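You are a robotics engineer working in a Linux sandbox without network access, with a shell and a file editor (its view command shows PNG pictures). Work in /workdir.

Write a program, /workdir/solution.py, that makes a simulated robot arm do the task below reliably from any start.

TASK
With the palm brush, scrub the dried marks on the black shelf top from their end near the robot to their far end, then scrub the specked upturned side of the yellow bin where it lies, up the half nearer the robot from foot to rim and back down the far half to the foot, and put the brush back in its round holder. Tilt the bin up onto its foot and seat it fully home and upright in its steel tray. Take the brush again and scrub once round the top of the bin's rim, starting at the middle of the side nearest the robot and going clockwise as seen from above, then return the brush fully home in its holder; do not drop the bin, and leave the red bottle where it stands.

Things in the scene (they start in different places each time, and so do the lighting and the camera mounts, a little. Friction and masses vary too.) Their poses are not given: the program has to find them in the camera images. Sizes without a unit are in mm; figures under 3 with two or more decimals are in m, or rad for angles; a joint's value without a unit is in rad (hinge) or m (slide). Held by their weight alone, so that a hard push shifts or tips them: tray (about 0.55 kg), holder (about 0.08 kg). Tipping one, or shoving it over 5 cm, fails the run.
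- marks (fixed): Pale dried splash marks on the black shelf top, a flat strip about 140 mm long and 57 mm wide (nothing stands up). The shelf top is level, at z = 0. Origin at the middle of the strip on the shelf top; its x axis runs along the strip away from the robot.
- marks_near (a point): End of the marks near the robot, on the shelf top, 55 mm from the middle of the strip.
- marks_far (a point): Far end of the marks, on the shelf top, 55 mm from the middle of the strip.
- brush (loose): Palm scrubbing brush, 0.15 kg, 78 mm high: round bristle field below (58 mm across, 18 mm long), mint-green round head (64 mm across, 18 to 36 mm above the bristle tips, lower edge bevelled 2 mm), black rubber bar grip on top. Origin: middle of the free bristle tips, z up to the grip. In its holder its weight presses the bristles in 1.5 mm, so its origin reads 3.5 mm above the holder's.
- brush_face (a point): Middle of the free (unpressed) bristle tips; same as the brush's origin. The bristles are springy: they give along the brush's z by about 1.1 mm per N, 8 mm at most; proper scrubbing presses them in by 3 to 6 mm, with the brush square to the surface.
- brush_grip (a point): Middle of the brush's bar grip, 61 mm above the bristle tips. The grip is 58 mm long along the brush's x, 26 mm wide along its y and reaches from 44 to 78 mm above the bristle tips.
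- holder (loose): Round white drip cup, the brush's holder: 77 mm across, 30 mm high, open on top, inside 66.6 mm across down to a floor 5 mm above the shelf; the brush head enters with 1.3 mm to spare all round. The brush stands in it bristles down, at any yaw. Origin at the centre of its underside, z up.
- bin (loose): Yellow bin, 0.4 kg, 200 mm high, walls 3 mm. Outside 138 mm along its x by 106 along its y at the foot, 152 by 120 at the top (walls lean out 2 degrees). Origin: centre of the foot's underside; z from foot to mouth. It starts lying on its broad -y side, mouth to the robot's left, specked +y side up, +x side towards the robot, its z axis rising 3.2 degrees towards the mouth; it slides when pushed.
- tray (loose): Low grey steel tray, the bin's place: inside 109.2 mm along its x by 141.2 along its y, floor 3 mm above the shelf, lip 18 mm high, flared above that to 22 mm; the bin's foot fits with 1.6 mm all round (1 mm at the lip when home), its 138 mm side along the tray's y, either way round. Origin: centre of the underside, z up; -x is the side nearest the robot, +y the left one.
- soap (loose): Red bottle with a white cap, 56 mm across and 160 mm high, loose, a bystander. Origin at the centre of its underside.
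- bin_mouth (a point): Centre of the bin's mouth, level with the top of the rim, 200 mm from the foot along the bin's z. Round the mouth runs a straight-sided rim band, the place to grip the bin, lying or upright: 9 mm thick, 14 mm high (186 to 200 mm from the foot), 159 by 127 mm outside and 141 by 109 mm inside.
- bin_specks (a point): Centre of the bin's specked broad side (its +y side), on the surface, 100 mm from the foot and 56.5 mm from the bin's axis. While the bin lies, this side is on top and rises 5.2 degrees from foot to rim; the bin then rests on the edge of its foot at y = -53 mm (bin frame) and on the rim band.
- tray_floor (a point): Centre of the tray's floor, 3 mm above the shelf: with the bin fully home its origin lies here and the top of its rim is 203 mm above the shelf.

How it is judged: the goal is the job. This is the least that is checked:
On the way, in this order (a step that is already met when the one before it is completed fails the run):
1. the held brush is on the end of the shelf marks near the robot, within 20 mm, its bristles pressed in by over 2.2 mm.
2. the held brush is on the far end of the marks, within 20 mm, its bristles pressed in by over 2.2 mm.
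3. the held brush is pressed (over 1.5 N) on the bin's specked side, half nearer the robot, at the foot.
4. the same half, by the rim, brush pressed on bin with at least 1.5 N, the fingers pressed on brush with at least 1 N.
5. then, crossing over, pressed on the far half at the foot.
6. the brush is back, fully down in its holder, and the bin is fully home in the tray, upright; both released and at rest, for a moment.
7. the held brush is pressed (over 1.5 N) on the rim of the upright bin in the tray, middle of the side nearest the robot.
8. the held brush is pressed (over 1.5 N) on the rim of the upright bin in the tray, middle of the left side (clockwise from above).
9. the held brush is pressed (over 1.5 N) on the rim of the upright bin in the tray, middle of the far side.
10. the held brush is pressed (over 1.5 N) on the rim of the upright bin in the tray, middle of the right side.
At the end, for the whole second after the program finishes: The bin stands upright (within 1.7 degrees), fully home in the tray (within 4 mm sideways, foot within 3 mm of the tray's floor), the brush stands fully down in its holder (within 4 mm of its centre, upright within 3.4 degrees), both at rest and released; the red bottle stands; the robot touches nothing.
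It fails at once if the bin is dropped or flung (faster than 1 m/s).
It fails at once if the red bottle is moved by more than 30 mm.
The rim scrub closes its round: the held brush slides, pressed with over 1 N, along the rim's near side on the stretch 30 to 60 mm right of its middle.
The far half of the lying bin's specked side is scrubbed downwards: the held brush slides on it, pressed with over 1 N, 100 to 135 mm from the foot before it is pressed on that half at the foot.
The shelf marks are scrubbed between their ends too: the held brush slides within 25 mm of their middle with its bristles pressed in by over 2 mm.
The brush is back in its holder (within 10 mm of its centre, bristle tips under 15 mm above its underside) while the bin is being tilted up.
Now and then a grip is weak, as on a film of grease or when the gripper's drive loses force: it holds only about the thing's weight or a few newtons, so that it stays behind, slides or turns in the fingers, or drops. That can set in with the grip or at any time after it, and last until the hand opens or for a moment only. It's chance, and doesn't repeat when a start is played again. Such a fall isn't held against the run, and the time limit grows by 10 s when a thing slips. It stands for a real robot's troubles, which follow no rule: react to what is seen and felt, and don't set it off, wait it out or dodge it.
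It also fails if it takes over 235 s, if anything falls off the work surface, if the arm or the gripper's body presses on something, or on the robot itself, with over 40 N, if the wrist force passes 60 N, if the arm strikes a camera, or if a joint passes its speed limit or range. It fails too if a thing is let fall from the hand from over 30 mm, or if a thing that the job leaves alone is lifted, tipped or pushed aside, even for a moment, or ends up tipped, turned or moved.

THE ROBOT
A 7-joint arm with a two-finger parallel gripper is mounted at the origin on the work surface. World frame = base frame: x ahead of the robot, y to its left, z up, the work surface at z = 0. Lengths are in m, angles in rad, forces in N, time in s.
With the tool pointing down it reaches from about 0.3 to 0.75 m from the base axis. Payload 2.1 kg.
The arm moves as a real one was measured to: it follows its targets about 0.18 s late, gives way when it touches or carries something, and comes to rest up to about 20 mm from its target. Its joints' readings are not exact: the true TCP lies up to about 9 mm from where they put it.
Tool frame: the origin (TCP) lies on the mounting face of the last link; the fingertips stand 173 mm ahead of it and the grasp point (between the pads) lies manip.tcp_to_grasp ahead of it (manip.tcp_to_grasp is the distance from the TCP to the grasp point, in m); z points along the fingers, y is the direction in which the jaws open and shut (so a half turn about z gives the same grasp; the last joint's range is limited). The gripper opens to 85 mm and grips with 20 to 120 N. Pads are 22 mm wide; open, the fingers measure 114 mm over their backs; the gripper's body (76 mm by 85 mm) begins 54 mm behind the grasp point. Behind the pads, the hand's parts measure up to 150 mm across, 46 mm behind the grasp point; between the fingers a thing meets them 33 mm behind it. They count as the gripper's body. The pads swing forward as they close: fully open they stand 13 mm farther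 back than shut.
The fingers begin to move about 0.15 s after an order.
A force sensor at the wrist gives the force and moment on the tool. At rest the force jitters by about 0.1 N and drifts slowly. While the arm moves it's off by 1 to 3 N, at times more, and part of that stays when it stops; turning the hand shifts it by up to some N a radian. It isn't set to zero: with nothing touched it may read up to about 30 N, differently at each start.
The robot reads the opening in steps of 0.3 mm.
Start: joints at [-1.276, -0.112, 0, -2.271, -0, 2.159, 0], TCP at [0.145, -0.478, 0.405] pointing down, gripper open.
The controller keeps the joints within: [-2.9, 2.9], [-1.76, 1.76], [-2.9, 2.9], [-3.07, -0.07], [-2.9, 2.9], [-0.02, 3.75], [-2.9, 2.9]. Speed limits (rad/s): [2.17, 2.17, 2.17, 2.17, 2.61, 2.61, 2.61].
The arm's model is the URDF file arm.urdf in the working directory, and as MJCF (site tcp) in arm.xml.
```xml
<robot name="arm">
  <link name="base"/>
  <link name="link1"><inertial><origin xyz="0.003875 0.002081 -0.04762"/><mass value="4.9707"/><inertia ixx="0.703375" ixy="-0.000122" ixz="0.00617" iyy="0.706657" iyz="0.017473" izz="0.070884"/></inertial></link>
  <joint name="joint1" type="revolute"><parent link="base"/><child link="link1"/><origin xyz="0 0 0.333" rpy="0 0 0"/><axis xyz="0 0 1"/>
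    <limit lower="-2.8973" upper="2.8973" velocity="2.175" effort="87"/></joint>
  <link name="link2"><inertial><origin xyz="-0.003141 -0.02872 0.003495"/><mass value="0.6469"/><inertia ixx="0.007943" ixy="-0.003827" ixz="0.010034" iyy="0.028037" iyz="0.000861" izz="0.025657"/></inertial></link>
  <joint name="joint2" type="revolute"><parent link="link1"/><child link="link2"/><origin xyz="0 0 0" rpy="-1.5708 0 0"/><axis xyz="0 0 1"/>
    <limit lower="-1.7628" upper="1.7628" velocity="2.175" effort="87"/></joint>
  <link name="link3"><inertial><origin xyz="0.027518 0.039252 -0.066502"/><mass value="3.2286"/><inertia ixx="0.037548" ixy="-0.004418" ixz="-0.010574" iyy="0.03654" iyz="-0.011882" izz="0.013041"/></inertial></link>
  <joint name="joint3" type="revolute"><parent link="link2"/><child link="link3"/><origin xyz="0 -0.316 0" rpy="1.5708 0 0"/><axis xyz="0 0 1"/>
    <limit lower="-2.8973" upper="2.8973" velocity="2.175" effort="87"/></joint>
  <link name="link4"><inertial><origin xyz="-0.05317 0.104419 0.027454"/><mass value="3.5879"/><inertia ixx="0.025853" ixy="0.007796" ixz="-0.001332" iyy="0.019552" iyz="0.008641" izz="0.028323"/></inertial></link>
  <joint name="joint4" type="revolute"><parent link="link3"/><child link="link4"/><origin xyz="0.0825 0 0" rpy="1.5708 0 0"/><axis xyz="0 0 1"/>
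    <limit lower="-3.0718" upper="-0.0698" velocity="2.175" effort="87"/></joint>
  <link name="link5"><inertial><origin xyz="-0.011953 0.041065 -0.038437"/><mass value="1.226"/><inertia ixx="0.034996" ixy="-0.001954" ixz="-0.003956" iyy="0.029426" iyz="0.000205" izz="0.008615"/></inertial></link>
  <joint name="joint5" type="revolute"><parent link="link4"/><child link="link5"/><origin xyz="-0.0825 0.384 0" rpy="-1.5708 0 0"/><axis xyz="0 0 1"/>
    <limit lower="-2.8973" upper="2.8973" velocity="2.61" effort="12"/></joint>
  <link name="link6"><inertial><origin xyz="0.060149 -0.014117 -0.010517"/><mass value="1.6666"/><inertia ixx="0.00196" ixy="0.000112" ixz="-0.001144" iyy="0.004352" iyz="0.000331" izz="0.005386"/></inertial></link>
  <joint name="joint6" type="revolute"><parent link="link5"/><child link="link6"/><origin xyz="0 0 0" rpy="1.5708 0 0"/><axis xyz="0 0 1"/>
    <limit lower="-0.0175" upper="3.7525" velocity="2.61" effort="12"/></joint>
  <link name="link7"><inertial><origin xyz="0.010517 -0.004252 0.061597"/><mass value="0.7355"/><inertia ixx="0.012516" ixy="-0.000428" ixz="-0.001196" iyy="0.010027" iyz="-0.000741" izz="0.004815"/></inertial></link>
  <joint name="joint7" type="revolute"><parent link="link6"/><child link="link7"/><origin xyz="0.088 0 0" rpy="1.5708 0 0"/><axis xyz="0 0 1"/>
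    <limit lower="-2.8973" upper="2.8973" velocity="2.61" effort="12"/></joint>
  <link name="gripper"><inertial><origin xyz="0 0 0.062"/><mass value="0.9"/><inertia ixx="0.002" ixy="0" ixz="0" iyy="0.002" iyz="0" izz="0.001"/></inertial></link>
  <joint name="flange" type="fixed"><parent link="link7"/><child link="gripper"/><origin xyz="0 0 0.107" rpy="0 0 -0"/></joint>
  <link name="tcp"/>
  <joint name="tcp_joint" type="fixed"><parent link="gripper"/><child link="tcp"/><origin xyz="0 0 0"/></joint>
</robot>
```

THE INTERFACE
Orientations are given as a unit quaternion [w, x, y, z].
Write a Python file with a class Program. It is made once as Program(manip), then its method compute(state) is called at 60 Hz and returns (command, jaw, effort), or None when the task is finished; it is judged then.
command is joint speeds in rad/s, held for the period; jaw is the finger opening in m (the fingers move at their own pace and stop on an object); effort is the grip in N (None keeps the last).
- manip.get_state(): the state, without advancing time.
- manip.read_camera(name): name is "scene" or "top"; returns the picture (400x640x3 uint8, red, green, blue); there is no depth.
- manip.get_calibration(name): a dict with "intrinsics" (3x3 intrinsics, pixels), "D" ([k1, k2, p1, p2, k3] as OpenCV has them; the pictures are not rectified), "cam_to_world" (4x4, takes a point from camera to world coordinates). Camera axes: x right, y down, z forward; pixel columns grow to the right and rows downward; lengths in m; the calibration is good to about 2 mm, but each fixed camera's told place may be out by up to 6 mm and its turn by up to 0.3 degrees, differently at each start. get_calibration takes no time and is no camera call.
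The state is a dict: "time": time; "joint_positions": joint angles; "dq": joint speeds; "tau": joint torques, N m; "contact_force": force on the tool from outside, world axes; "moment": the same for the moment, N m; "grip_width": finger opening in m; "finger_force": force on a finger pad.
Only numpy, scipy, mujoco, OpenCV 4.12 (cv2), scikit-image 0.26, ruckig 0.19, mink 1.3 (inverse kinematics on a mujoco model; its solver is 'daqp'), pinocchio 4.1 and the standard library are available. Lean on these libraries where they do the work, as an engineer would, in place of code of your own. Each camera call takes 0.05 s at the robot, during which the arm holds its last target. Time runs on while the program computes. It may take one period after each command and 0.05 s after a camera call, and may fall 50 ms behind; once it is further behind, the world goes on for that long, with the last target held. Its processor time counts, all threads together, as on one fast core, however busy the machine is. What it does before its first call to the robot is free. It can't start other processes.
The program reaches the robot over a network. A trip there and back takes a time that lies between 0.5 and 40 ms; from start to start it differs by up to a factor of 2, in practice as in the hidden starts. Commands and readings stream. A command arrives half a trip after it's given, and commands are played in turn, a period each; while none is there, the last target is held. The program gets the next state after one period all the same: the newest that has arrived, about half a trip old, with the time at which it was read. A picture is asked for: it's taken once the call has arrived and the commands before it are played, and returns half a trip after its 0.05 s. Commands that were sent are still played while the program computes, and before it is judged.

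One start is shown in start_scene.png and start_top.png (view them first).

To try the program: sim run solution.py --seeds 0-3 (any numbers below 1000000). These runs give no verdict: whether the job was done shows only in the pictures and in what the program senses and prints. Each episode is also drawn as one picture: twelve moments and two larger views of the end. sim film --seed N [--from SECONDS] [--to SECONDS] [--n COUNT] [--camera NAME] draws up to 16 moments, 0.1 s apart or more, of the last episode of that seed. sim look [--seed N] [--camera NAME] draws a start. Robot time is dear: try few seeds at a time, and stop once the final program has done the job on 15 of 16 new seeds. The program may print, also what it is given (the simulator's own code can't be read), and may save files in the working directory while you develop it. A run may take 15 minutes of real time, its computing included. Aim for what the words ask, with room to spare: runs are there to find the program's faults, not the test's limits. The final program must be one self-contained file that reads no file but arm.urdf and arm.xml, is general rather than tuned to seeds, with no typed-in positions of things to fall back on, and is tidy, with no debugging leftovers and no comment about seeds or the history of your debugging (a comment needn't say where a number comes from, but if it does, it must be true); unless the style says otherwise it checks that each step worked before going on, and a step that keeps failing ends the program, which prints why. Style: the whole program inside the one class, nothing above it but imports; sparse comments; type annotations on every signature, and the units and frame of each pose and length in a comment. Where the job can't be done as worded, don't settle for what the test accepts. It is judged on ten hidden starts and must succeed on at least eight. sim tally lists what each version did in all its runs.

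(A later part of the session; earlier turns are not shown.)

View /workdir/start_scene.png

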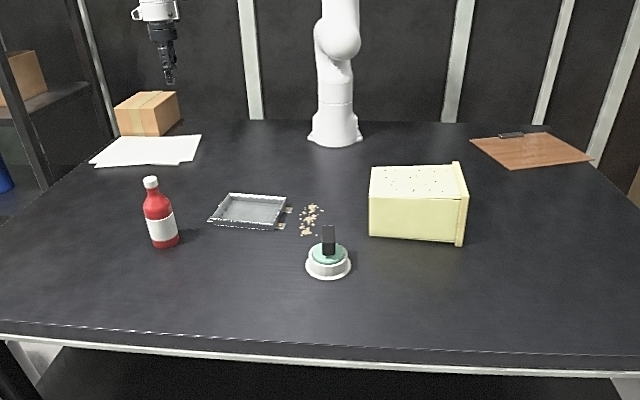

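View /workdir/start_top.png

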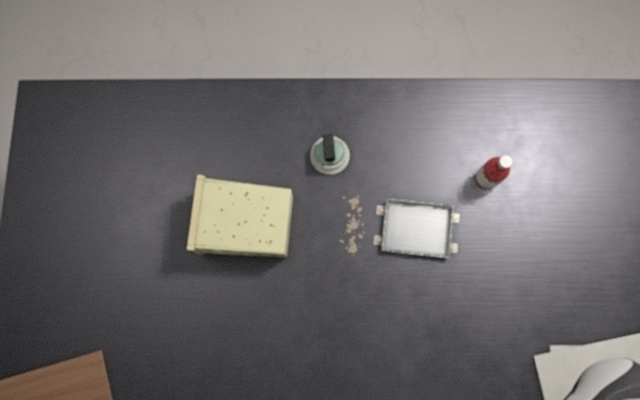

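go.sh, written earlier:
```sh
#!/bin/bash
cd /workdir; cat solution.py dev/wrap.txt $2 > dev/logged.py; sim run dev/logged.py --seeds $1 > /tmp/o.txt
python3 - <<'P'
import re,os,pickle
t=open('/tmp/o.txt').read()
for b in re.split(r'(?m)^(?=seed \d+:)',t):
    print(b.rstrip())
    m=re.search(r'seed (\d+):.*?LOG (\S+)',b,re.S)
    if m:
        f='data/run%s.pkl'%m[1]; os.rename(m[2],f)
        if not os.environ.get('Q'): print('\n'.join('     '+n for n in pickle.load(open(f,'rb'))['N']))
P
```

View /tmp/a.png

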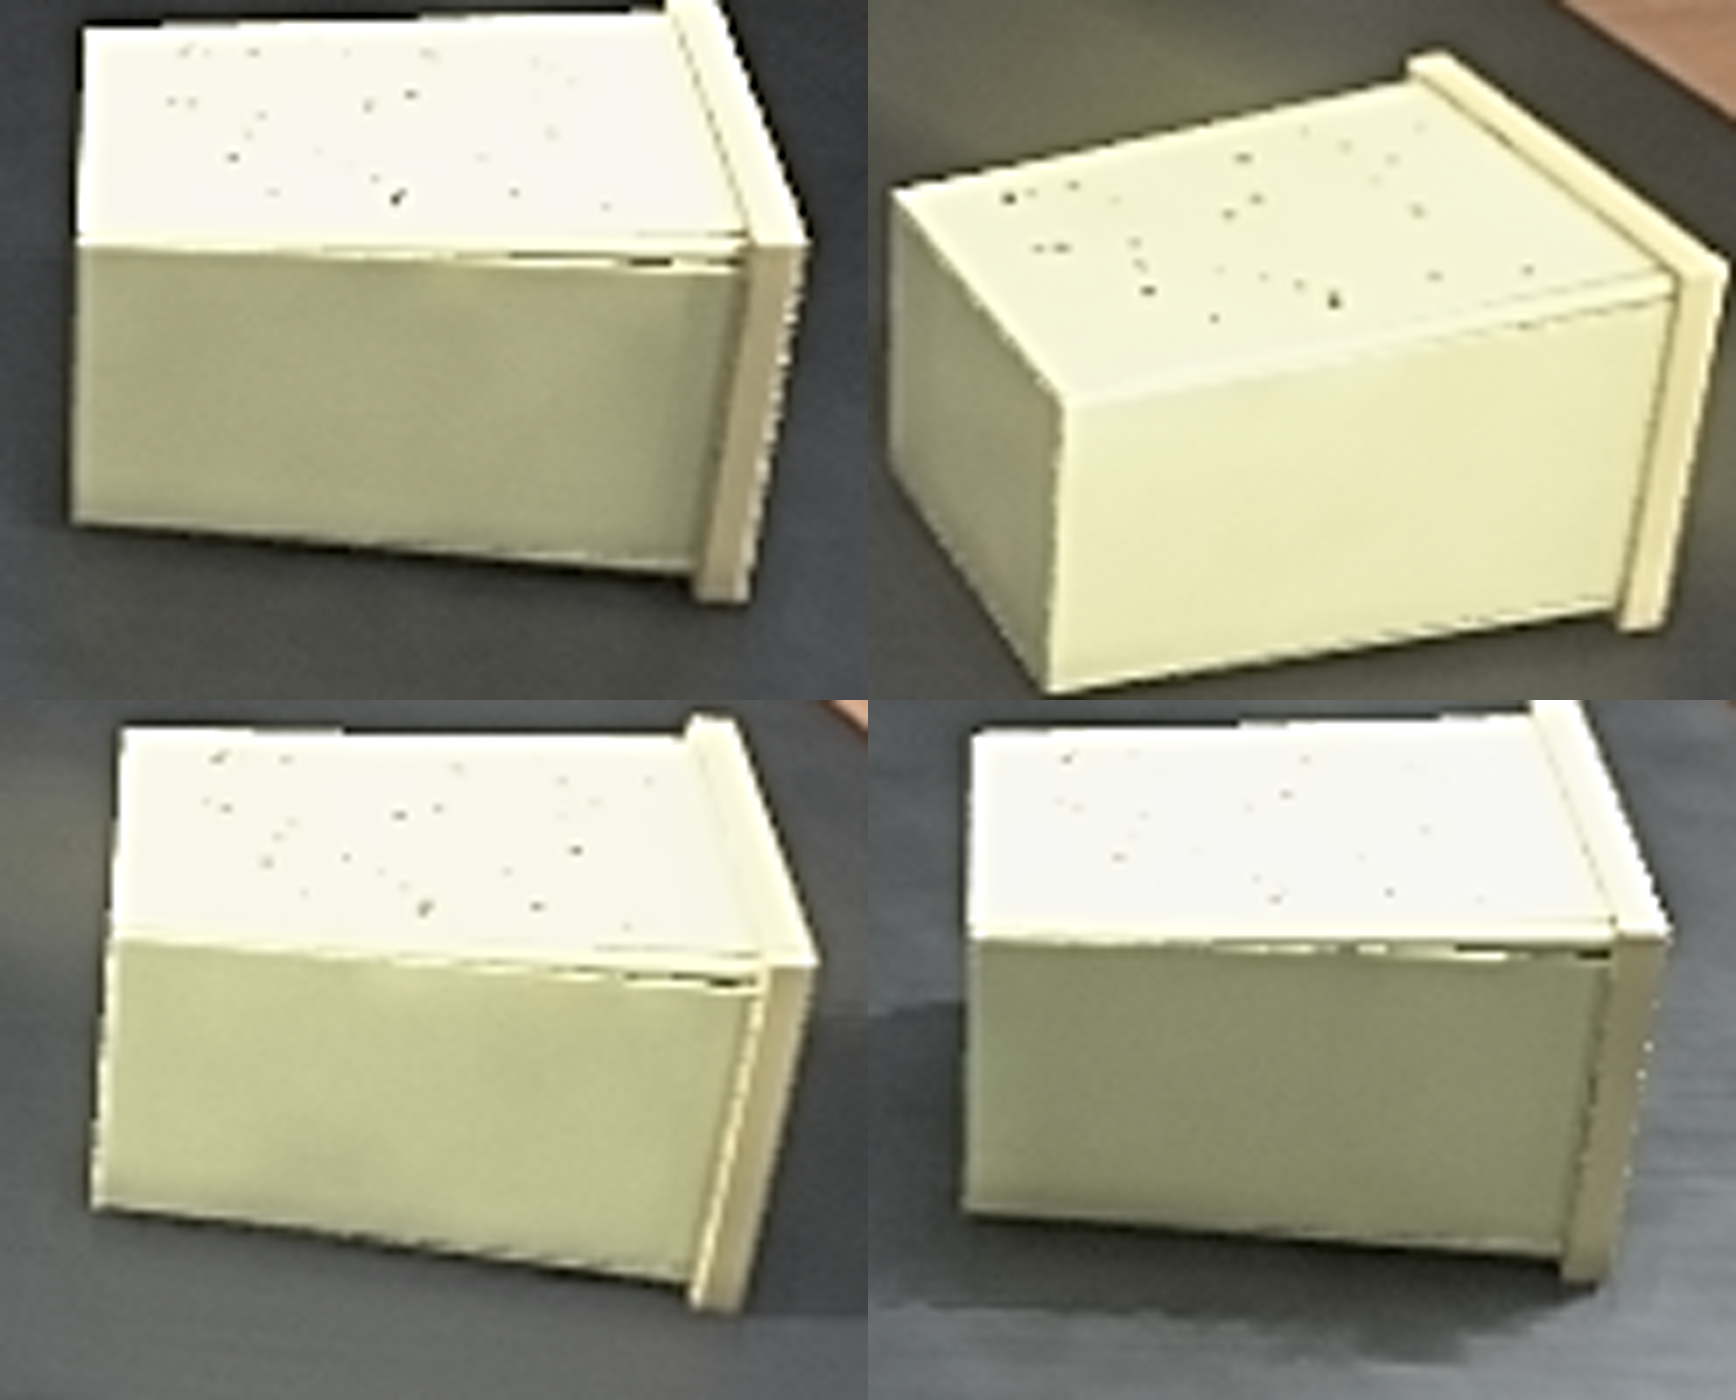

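```bash
cd /workdir; sed -i 's/"red": r - 2 \* g/"red": r - 1.6 * g/; s/\["red"\] > 30/["red"] > 15/; s/(0.002, 0.002, 0.002, 1e-5, 1e-5, 0.1), (3, 2)/(0.001, 0.001, 1e-5, 1e-5, 1e-5, 0.1), (3, 2)/' solution.py; cd dev; OMP_NUM_THREADS=1 python3 t5.py | cut -c1-330 | tail -18; time ./go.sh 0
```

View /tmp/a.png

```text
6 1.1 0.4 marks [-65.   62.2] 677 0.4 survey [0.98 1.00 0.89 0.73 0.87 0.96] <430.6 110.7 52.9 yaw -177.2 tilt 86.8> <666.8 -6.3 0.0 yaw -8.1 tilt 0.0> <449.3 -187.5 0.0 yaw -5.3 tilt 0.0> <668.9 -5.5 3.5 yaw 155.6 tilt 0.0> <490.7 -47.2 0.0 yaw 4.9 tilt 0.0> [ 0.6 -0.4  0.1]
7 1.2 0.4 marks [-63.8  63.7] 755 0.4 survey [0.98 1.00 0.96 0.99 1.00 0.97] <507.7 147.4 52.9 yaw -163.0 tilt 86.8> <671.5 41.8 0.0 yaw -6.3 tilt 0.0> <464.0 -224.4 0.0 yaw -11.7 tilt 0.0> <671.7 41.6 3.5 yaw 22.4 tilt 0.0> <493.6 -26.0 0.0 yaw -5.0 tilt 0.0> [ 0.6 -0.4  0.1]
8 1.1 0.4 marks [-64.1  64.2] 761 0.4 survey [1.00 1.00 0.96 0.99 1.00 0.98] <453.5 135.9 52.9 yaw -171.9 tilt 86.8> <661.8 49.1 0.0 yaw 3.7 tilt 0.0> <464.1 -243.7 0.0 yaw -15.2 tilt 0.0> <662.1 49.5 3.5 yaw 1.8 tilt 0.0> <481.3 -24.4 0.0 yaw -5.4 tilt 0.0> [ 0.6 -0.4  0.1]
9 1.0 0.4 marks [-64.3  65.2] 881 0.4 survey [0.87 1.00 0.98 0.98 1.00 0.96] <455.8 143.1 52.9 yaw -169.4 tilt 86.8> <683.2 -6.8 0.0 yaw 1.5 tilt 0.0> <450.4 -193.2 0.0 yaw -6.0 tilt 0.0> <683.4 -6.3 3.5 yaw 75.2 tilt 0.0> <476.3 -27.3 0.0 yaw -9.1 tilt 0.0> [ 0.6 -0.3  0.1]
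10 1.0 0.4 marks [-64.   63.5] 743 0.4 survey [0.88 1.00 0.88 0.82 1.00 0.99] <440.9 146.5 52.9 yaw -165.2 tilt 86.8> <686.7 -13.3 0.0 yaw -9.1 tilt 0.0> <483.8 -199.9 -0.0 yaw -2.3 tilt 0.0> <687.7 -14.0 3.5 yaw 22.7 tilt 0.0> <485.1 -1.3 0.0 yaw -3.8 tilt 0.0> [ 0.6 -0.3  0.1]
11 1.1 0.4 marks [-63.3  64.8] 813 0.4 survey [0.98 1.00 0.99 0.99 1.00 0.96] <478.3 129.0 52.9 yaw -174.2 tilt 86.8> <645.1 7.7 -0.0 yaw -16.5 tilt 0.0> <486.2 -241.0 0.0 yaw -5.5 tilt 0.0> <646.5 7.8 3.5 yaw 99.2 tilt 0.0> <494.0 -20.7 0.0 yaw -0.9 tilt 0.0> [ 0.6 -0.4  0.1]
12 1.1 0.4 marks [-64.3  63.7] 791 0.4 survey [0.94 1.00 0.92 0.94 1.00 0.99] <467.0 159.3 52.9 yaw 176.3 tilt 86.8> <653.9 49.4 -0.0 yaw -11.0 tilt 0.0> <454.3 -233.9 0.0 yaw -14.5 tilt 0.0> <653.7 49.3 3.5 yaw 105.8 tilt 0.0> <496.0 -2.0 0.0 yaw -0.3 tilt 0.0> [ 0.6 -0.3  0.1]
13 1.2 0.4 marks [-64.   63.1] 659 0.4 survey [0.76 1.00 1.00 0.99 1.00 0.99] <467.3 111.4 52.9 yaw -175.5 tilt 86.8> <678.7 41.9 -0.0 yaw 12.3 tilt 0.0> <449.8 -222.4 0.0 yaw -15.7 tilt 0.0> <678.4 40.4 3.5 yaw 95.0 tilt 0.0> <492.8 3.2 0.0 yaw 4.1 tilt 0.0> [ 0.6 -0.3  0.1]
14 1.0 0.4 marks [-63.9  63.3] 666 0.4 survey [0.98 1.00 0.92 0.99 1.00 0.98] <444.3 142.2 52.9 yaw 179.3 tilt 86.8> <677.1 2.2 0.0 yaw 8.8 tilt 0.0> <484.3 -198.3 0.0 yaw -12.9 tilt 0.0> <676.9 2.7 3.5 yaw 42.1 tilt 0.0> <482.0 -17.3 0.0 yaw -8.5 tilt 0.0> [ 0.6 -0.3  0.1]
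15 0.9 0.4 marks [-63.   62.3] 614 0.4 survey [0.98 1.00 0.87 1.00 1.00 0.94] <459.2 114.1 52.9 yaw -164.4 tilt 86.8> <673.0 35.5 0.0 yaw -2.7 tilt 0.0> <480.9 -183.5 0.0 yaw -3.3 tilt 0.0> <673.6 36.6 3.5 yaw 143.2 tilt 0.0> <484.0 1.2 0.0 yaw 4.6 tilt 0.0> [ 0.6 -0.3  0.1]
16 1.0 0.4 marks [-63.7  64.3] 792 0.4 survey [1.00 1.00 0.91 0.98 1.00 0.93] <483.5 110.5 52.9 yaw 178.6 tilt 86.8> <669.9 5.9 0.0 yaw -8.7 tilt 0.0> <459.7 -201.9 0.0 yaw -0.8 tilt 0.0> <669.6 6.4 3.5 yaw 31.4 tilt 0.0> <476.2 -7.4 0.0 yaw 2.5 tilt 0.0> [ 0.6 -0.3  0.1]
17 1.0 0.4 marks [-63.9  64.2] 815 0.4 survey [0.77 1.00 0.99 0.90 1.00 1.00] <471.5 142.0 52.9 yaw 176.2 tilt 86.8> <676.7 -12.4 0.0 yaw -1.7 tilt 0.0> <449.4 -176.1 -0.0 yaw -25.2 tilt 0.0> <678.0 -13.2 3.5 yaw 6.0 tilt 0.0> <488.0 -44.3 0.0 yaw 1.1 tilt 0.0> [ 0.6 -0.3  0.1]
18 1.0 0.4 marks [-63.7  63.2] 728 0.4 survey [0.94 1.00 0.89 0.83 0.97 0.95] <488.2 142.0 52.9 yaw -172.3 tilt 86.8> <661.5 28.0 0.0 yaw 7.8 tilt 0.0> <503.6 -188.0 -0.0 yaw -25.4 tilt 0.0> <663.1 28.0 3.5 yaw 170.4 tilt 0.0> <487.0 -42.1 0.0 yaw 2.9 tilt 0.0> [ 0.6 -0.3  0.1]
19 1.0 0.4 marks [-64.1  62. ] 640 0.4 survey [0.99 1.00 0.89 0.99 1.00 0.99] <464.6 129.5 52.9 yaw -164.9 tilt 86.8> <663.2 47.9 -0.0 yaw 3.7 tilt 0.0> <475.7 -206.8 -0.0 yaw -10.1 tilt 0.0> <663.4 48.6 3.5 yaw 165.3 tilt 0.0> <483.2 0.7 0.0 yaw -2.3 tilt 0.0> [ 0.6 -0.4  0.1]
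20 1.0 0.4 marks [-64.1  63.6] 693 0.4 survey [1.00 1.00 0.92 1.00 1.00 0.96] <494.2 97.0 52.9 yaw 173.7 tilt 86.8> <655.5 3.1 0.0 yaw 7.3 tilt 0.0> <467.9 -257.9 0.0 yaw -5.2 tilt 0.0> <655.8 3.1 3.5 yaw 64.6 tilt 0.0> <491.7 -30.4 0.0 yaw -5.0 tilt 0.0> [ 0.6 -0.3  0.1]
21 1.2 0.4 marks [-63.1  63.1] 645 0.4 survey [0.92 0.98 0.91 0.98 1.00 0.96] <443.8 117.8 52.9 yaw -179.9 tilt 86.8> <675.3 22.6 0.0 yaw -6.2 tilt 0.0> <503.7 -240.1 0.0 yaw -8.2 tilt 0.0> <674.6 21.7 3.5 yaw 100.4 tilt 0.0> <493.1 -11.0 0.0 yaw 1.9 tilt 0.0> [ 0.6 -0.3  0.1]
22 1.1 0.4 marks [-63.5  64. ] 703 0.4 survey [0.97 1.00 0.96 1.00 1.00 0.99] <460.4 107.5 52.9 yaw -165.2 tilt 86.8> <658.1 -12.4 -0.0 yaw -16.8 tilt 0.0> <474.9 -231.6 0.0 yaw -5.7 tilt 0.0> <658.3 -13.7 3.5 yaw 46.1 tilt 0.0> <473.8 -19.9 0.0 yaw -8.7 tilt 0.0> [ 0.6 -0.4  0.1]
23 1.3 0.4 marks [-63.4  63.9] 670 0.4 survey [0.99 1.00 0.85 1.00 1.00 0.94] <471.9 140.8 52.9 yaw -169.5 tilt 86.8> <674.2 20.5 0.0 yaw 12.3 tilt 0.0> <451.5 -223.9 0.0 yaw -16.3 tilt 0.0> <674.9 21.2 3.5 yaw 129.7 tilt 0.0> <491.6 -25.9 0.0 yaw -3.7 tilt 0.0> [ 0.6 -0.3  0.1]

seed 0: ran (129.11 s, 0.92 s of it while the program computed)
  peaks (forces smoothed over 0.04 s; joint_speed as a share of its limit): {'wrist_N': 8.83, 'joint_speed': 0.47}
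  printed:
    LOG data/r_1799215312325591.pkl
seed 0 drawn, picture: /workdir/pics/film_28_0.png
1 run
     0.0 marks [-63.4  64.3] 776
     0.0 survey [0.97 1.00 0.97 0.87 1.00 1.00] <499.9 131.8 52.9 yaw -177.8 tilt 86.8> <672.9 -9.4 0.0 yaw -2.0 tilt 0.0> <501.5 -257.5 0.0 yaw -21.7 tilt 0.0> <673.7 -10.7 3.5 yaw 6.1 tilt 0.0> <489.6 -2.8 0.0 yaw -10.0 tilt 0.0> [ 0.6 -0.4  0.1]
     0.0 take <673.7 -10.7 3.5 yaw 6.1 tilt 0.0>
     7.4 closed [25.3] 58.61
     11.4 held [-7.  -3.1  0. ] 1.00 <672.8 -9.1 0.0 yaw -4.8 tilt 0.0>
     11.4 calib [-1.   1.9] [-7.  -3.1] [-6.8  1.9  5.1] [65.3]
     11.4 scrub <489.6 -2.8 0.0 yaw -10.0 tilt 0.0>
     16.9 touch [-3.3 -5.4] 2.19
     21.1 scrubbed [ 3.6  4.4  5.1 -0.8  0.1  0.5]
     21.8 scrub <500.0 128.8 105.8 yaw -177.8 tilt 5.2>
     27.0 touch [-2.7 -4.4] 2.44
     37.3 scrubbed [ 2.9  4.1  4.7 -0.4  0.2  0.9]
     38.1 return
     41.3 held [-0.3  0.2  0. ] 1.00 <672.8 -9.1 -0.0 yaw -7.1 tilt 0.0>
     44.2 seated <673.1 -9.0 4.1 yaw -90.0 tilt 0.0> [ 0.3 -0.   1.6]
     46.0 stand <499.6 131.8 52.9 yaw -178.0 tilt 86.8>
     54.4 closed [7.5] 97.26
     62.3 seat <502.5 80.5 0.0 yaw -178.4 tilt 0.0> 0.97
     67.8 closed [7.5] 97.43
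     67.8 gripped <501.7 79.9 0.0 yaw -179.4 tilt 0.0> 0.93
     73.1 hover [ 3.1  1.2 -0.5 50.  11.5  4.3] [0.84]
     74.3 hover [-0.6  0.1 -0.4  0.6  0.6 -3.1] [0.86]
     77.1 down <503.5 -258.4 2.4 yaw -111.6 tilt 0.3> [-1.4  0.7  7.2]
     83.1 bin <497.2 -257.6 1.0 yaw -111.6 tilt 1.7> 0.65
     83.1 home <497.2 -257.6 1.0 yaw -111.6 tilt 1.7> <501.5 -257.5 0.0 yaw -21.7 tilt 0.0>
     83.1 take <672.9 -10.0 3.5 yaw 93.6 tilt 0.0>
     89.6 closed [25.6] 57.37
     91.7 held [ 1.2  1.2 -0. ] 0.97 <672.8 -9.1 0.0 yaw -10.0 tilt 0.0>
     91.7 calib [-0.3  1.2] [1.2 1.2] [ 0.9 -0.8 -2. ] [65.2]
     91.7 scrub <502.9 -258.4 200.9 yaw -21.6 tilt 0.0>
     97.5 touch [ 0.2 -1.2] 2.35
     114.1 scrubbed [ 2.7  3.5  4.4 -0.9 -0.4  0.3]
     114.8 return
     118.9 held [-0.2 -0.3 -0. ] 0.97 <672.8 -9.1 -0.0 yaw -9.7 tilt 0.0>
     121.8 seated <673.1 -9.1 4.2 yaw -90.0 tilt 0.0> [0.4 0.6 1.4]
     127.1 bin <497.0 -257.3 0.9 yaw -111.9 tilt 1.8> 0.64
     127.1 end <672.8 -9.8 3.5 yaw 90.4 tilt 0.0> <672.9 -8.9 0.0 yaw -9.5 tilt 0.0> <497.0 -257.3 0.9 yaw -111.9 tilt 1.8>

real	3m24.821s
user	0m0.576s
sys	0m0.087s
```

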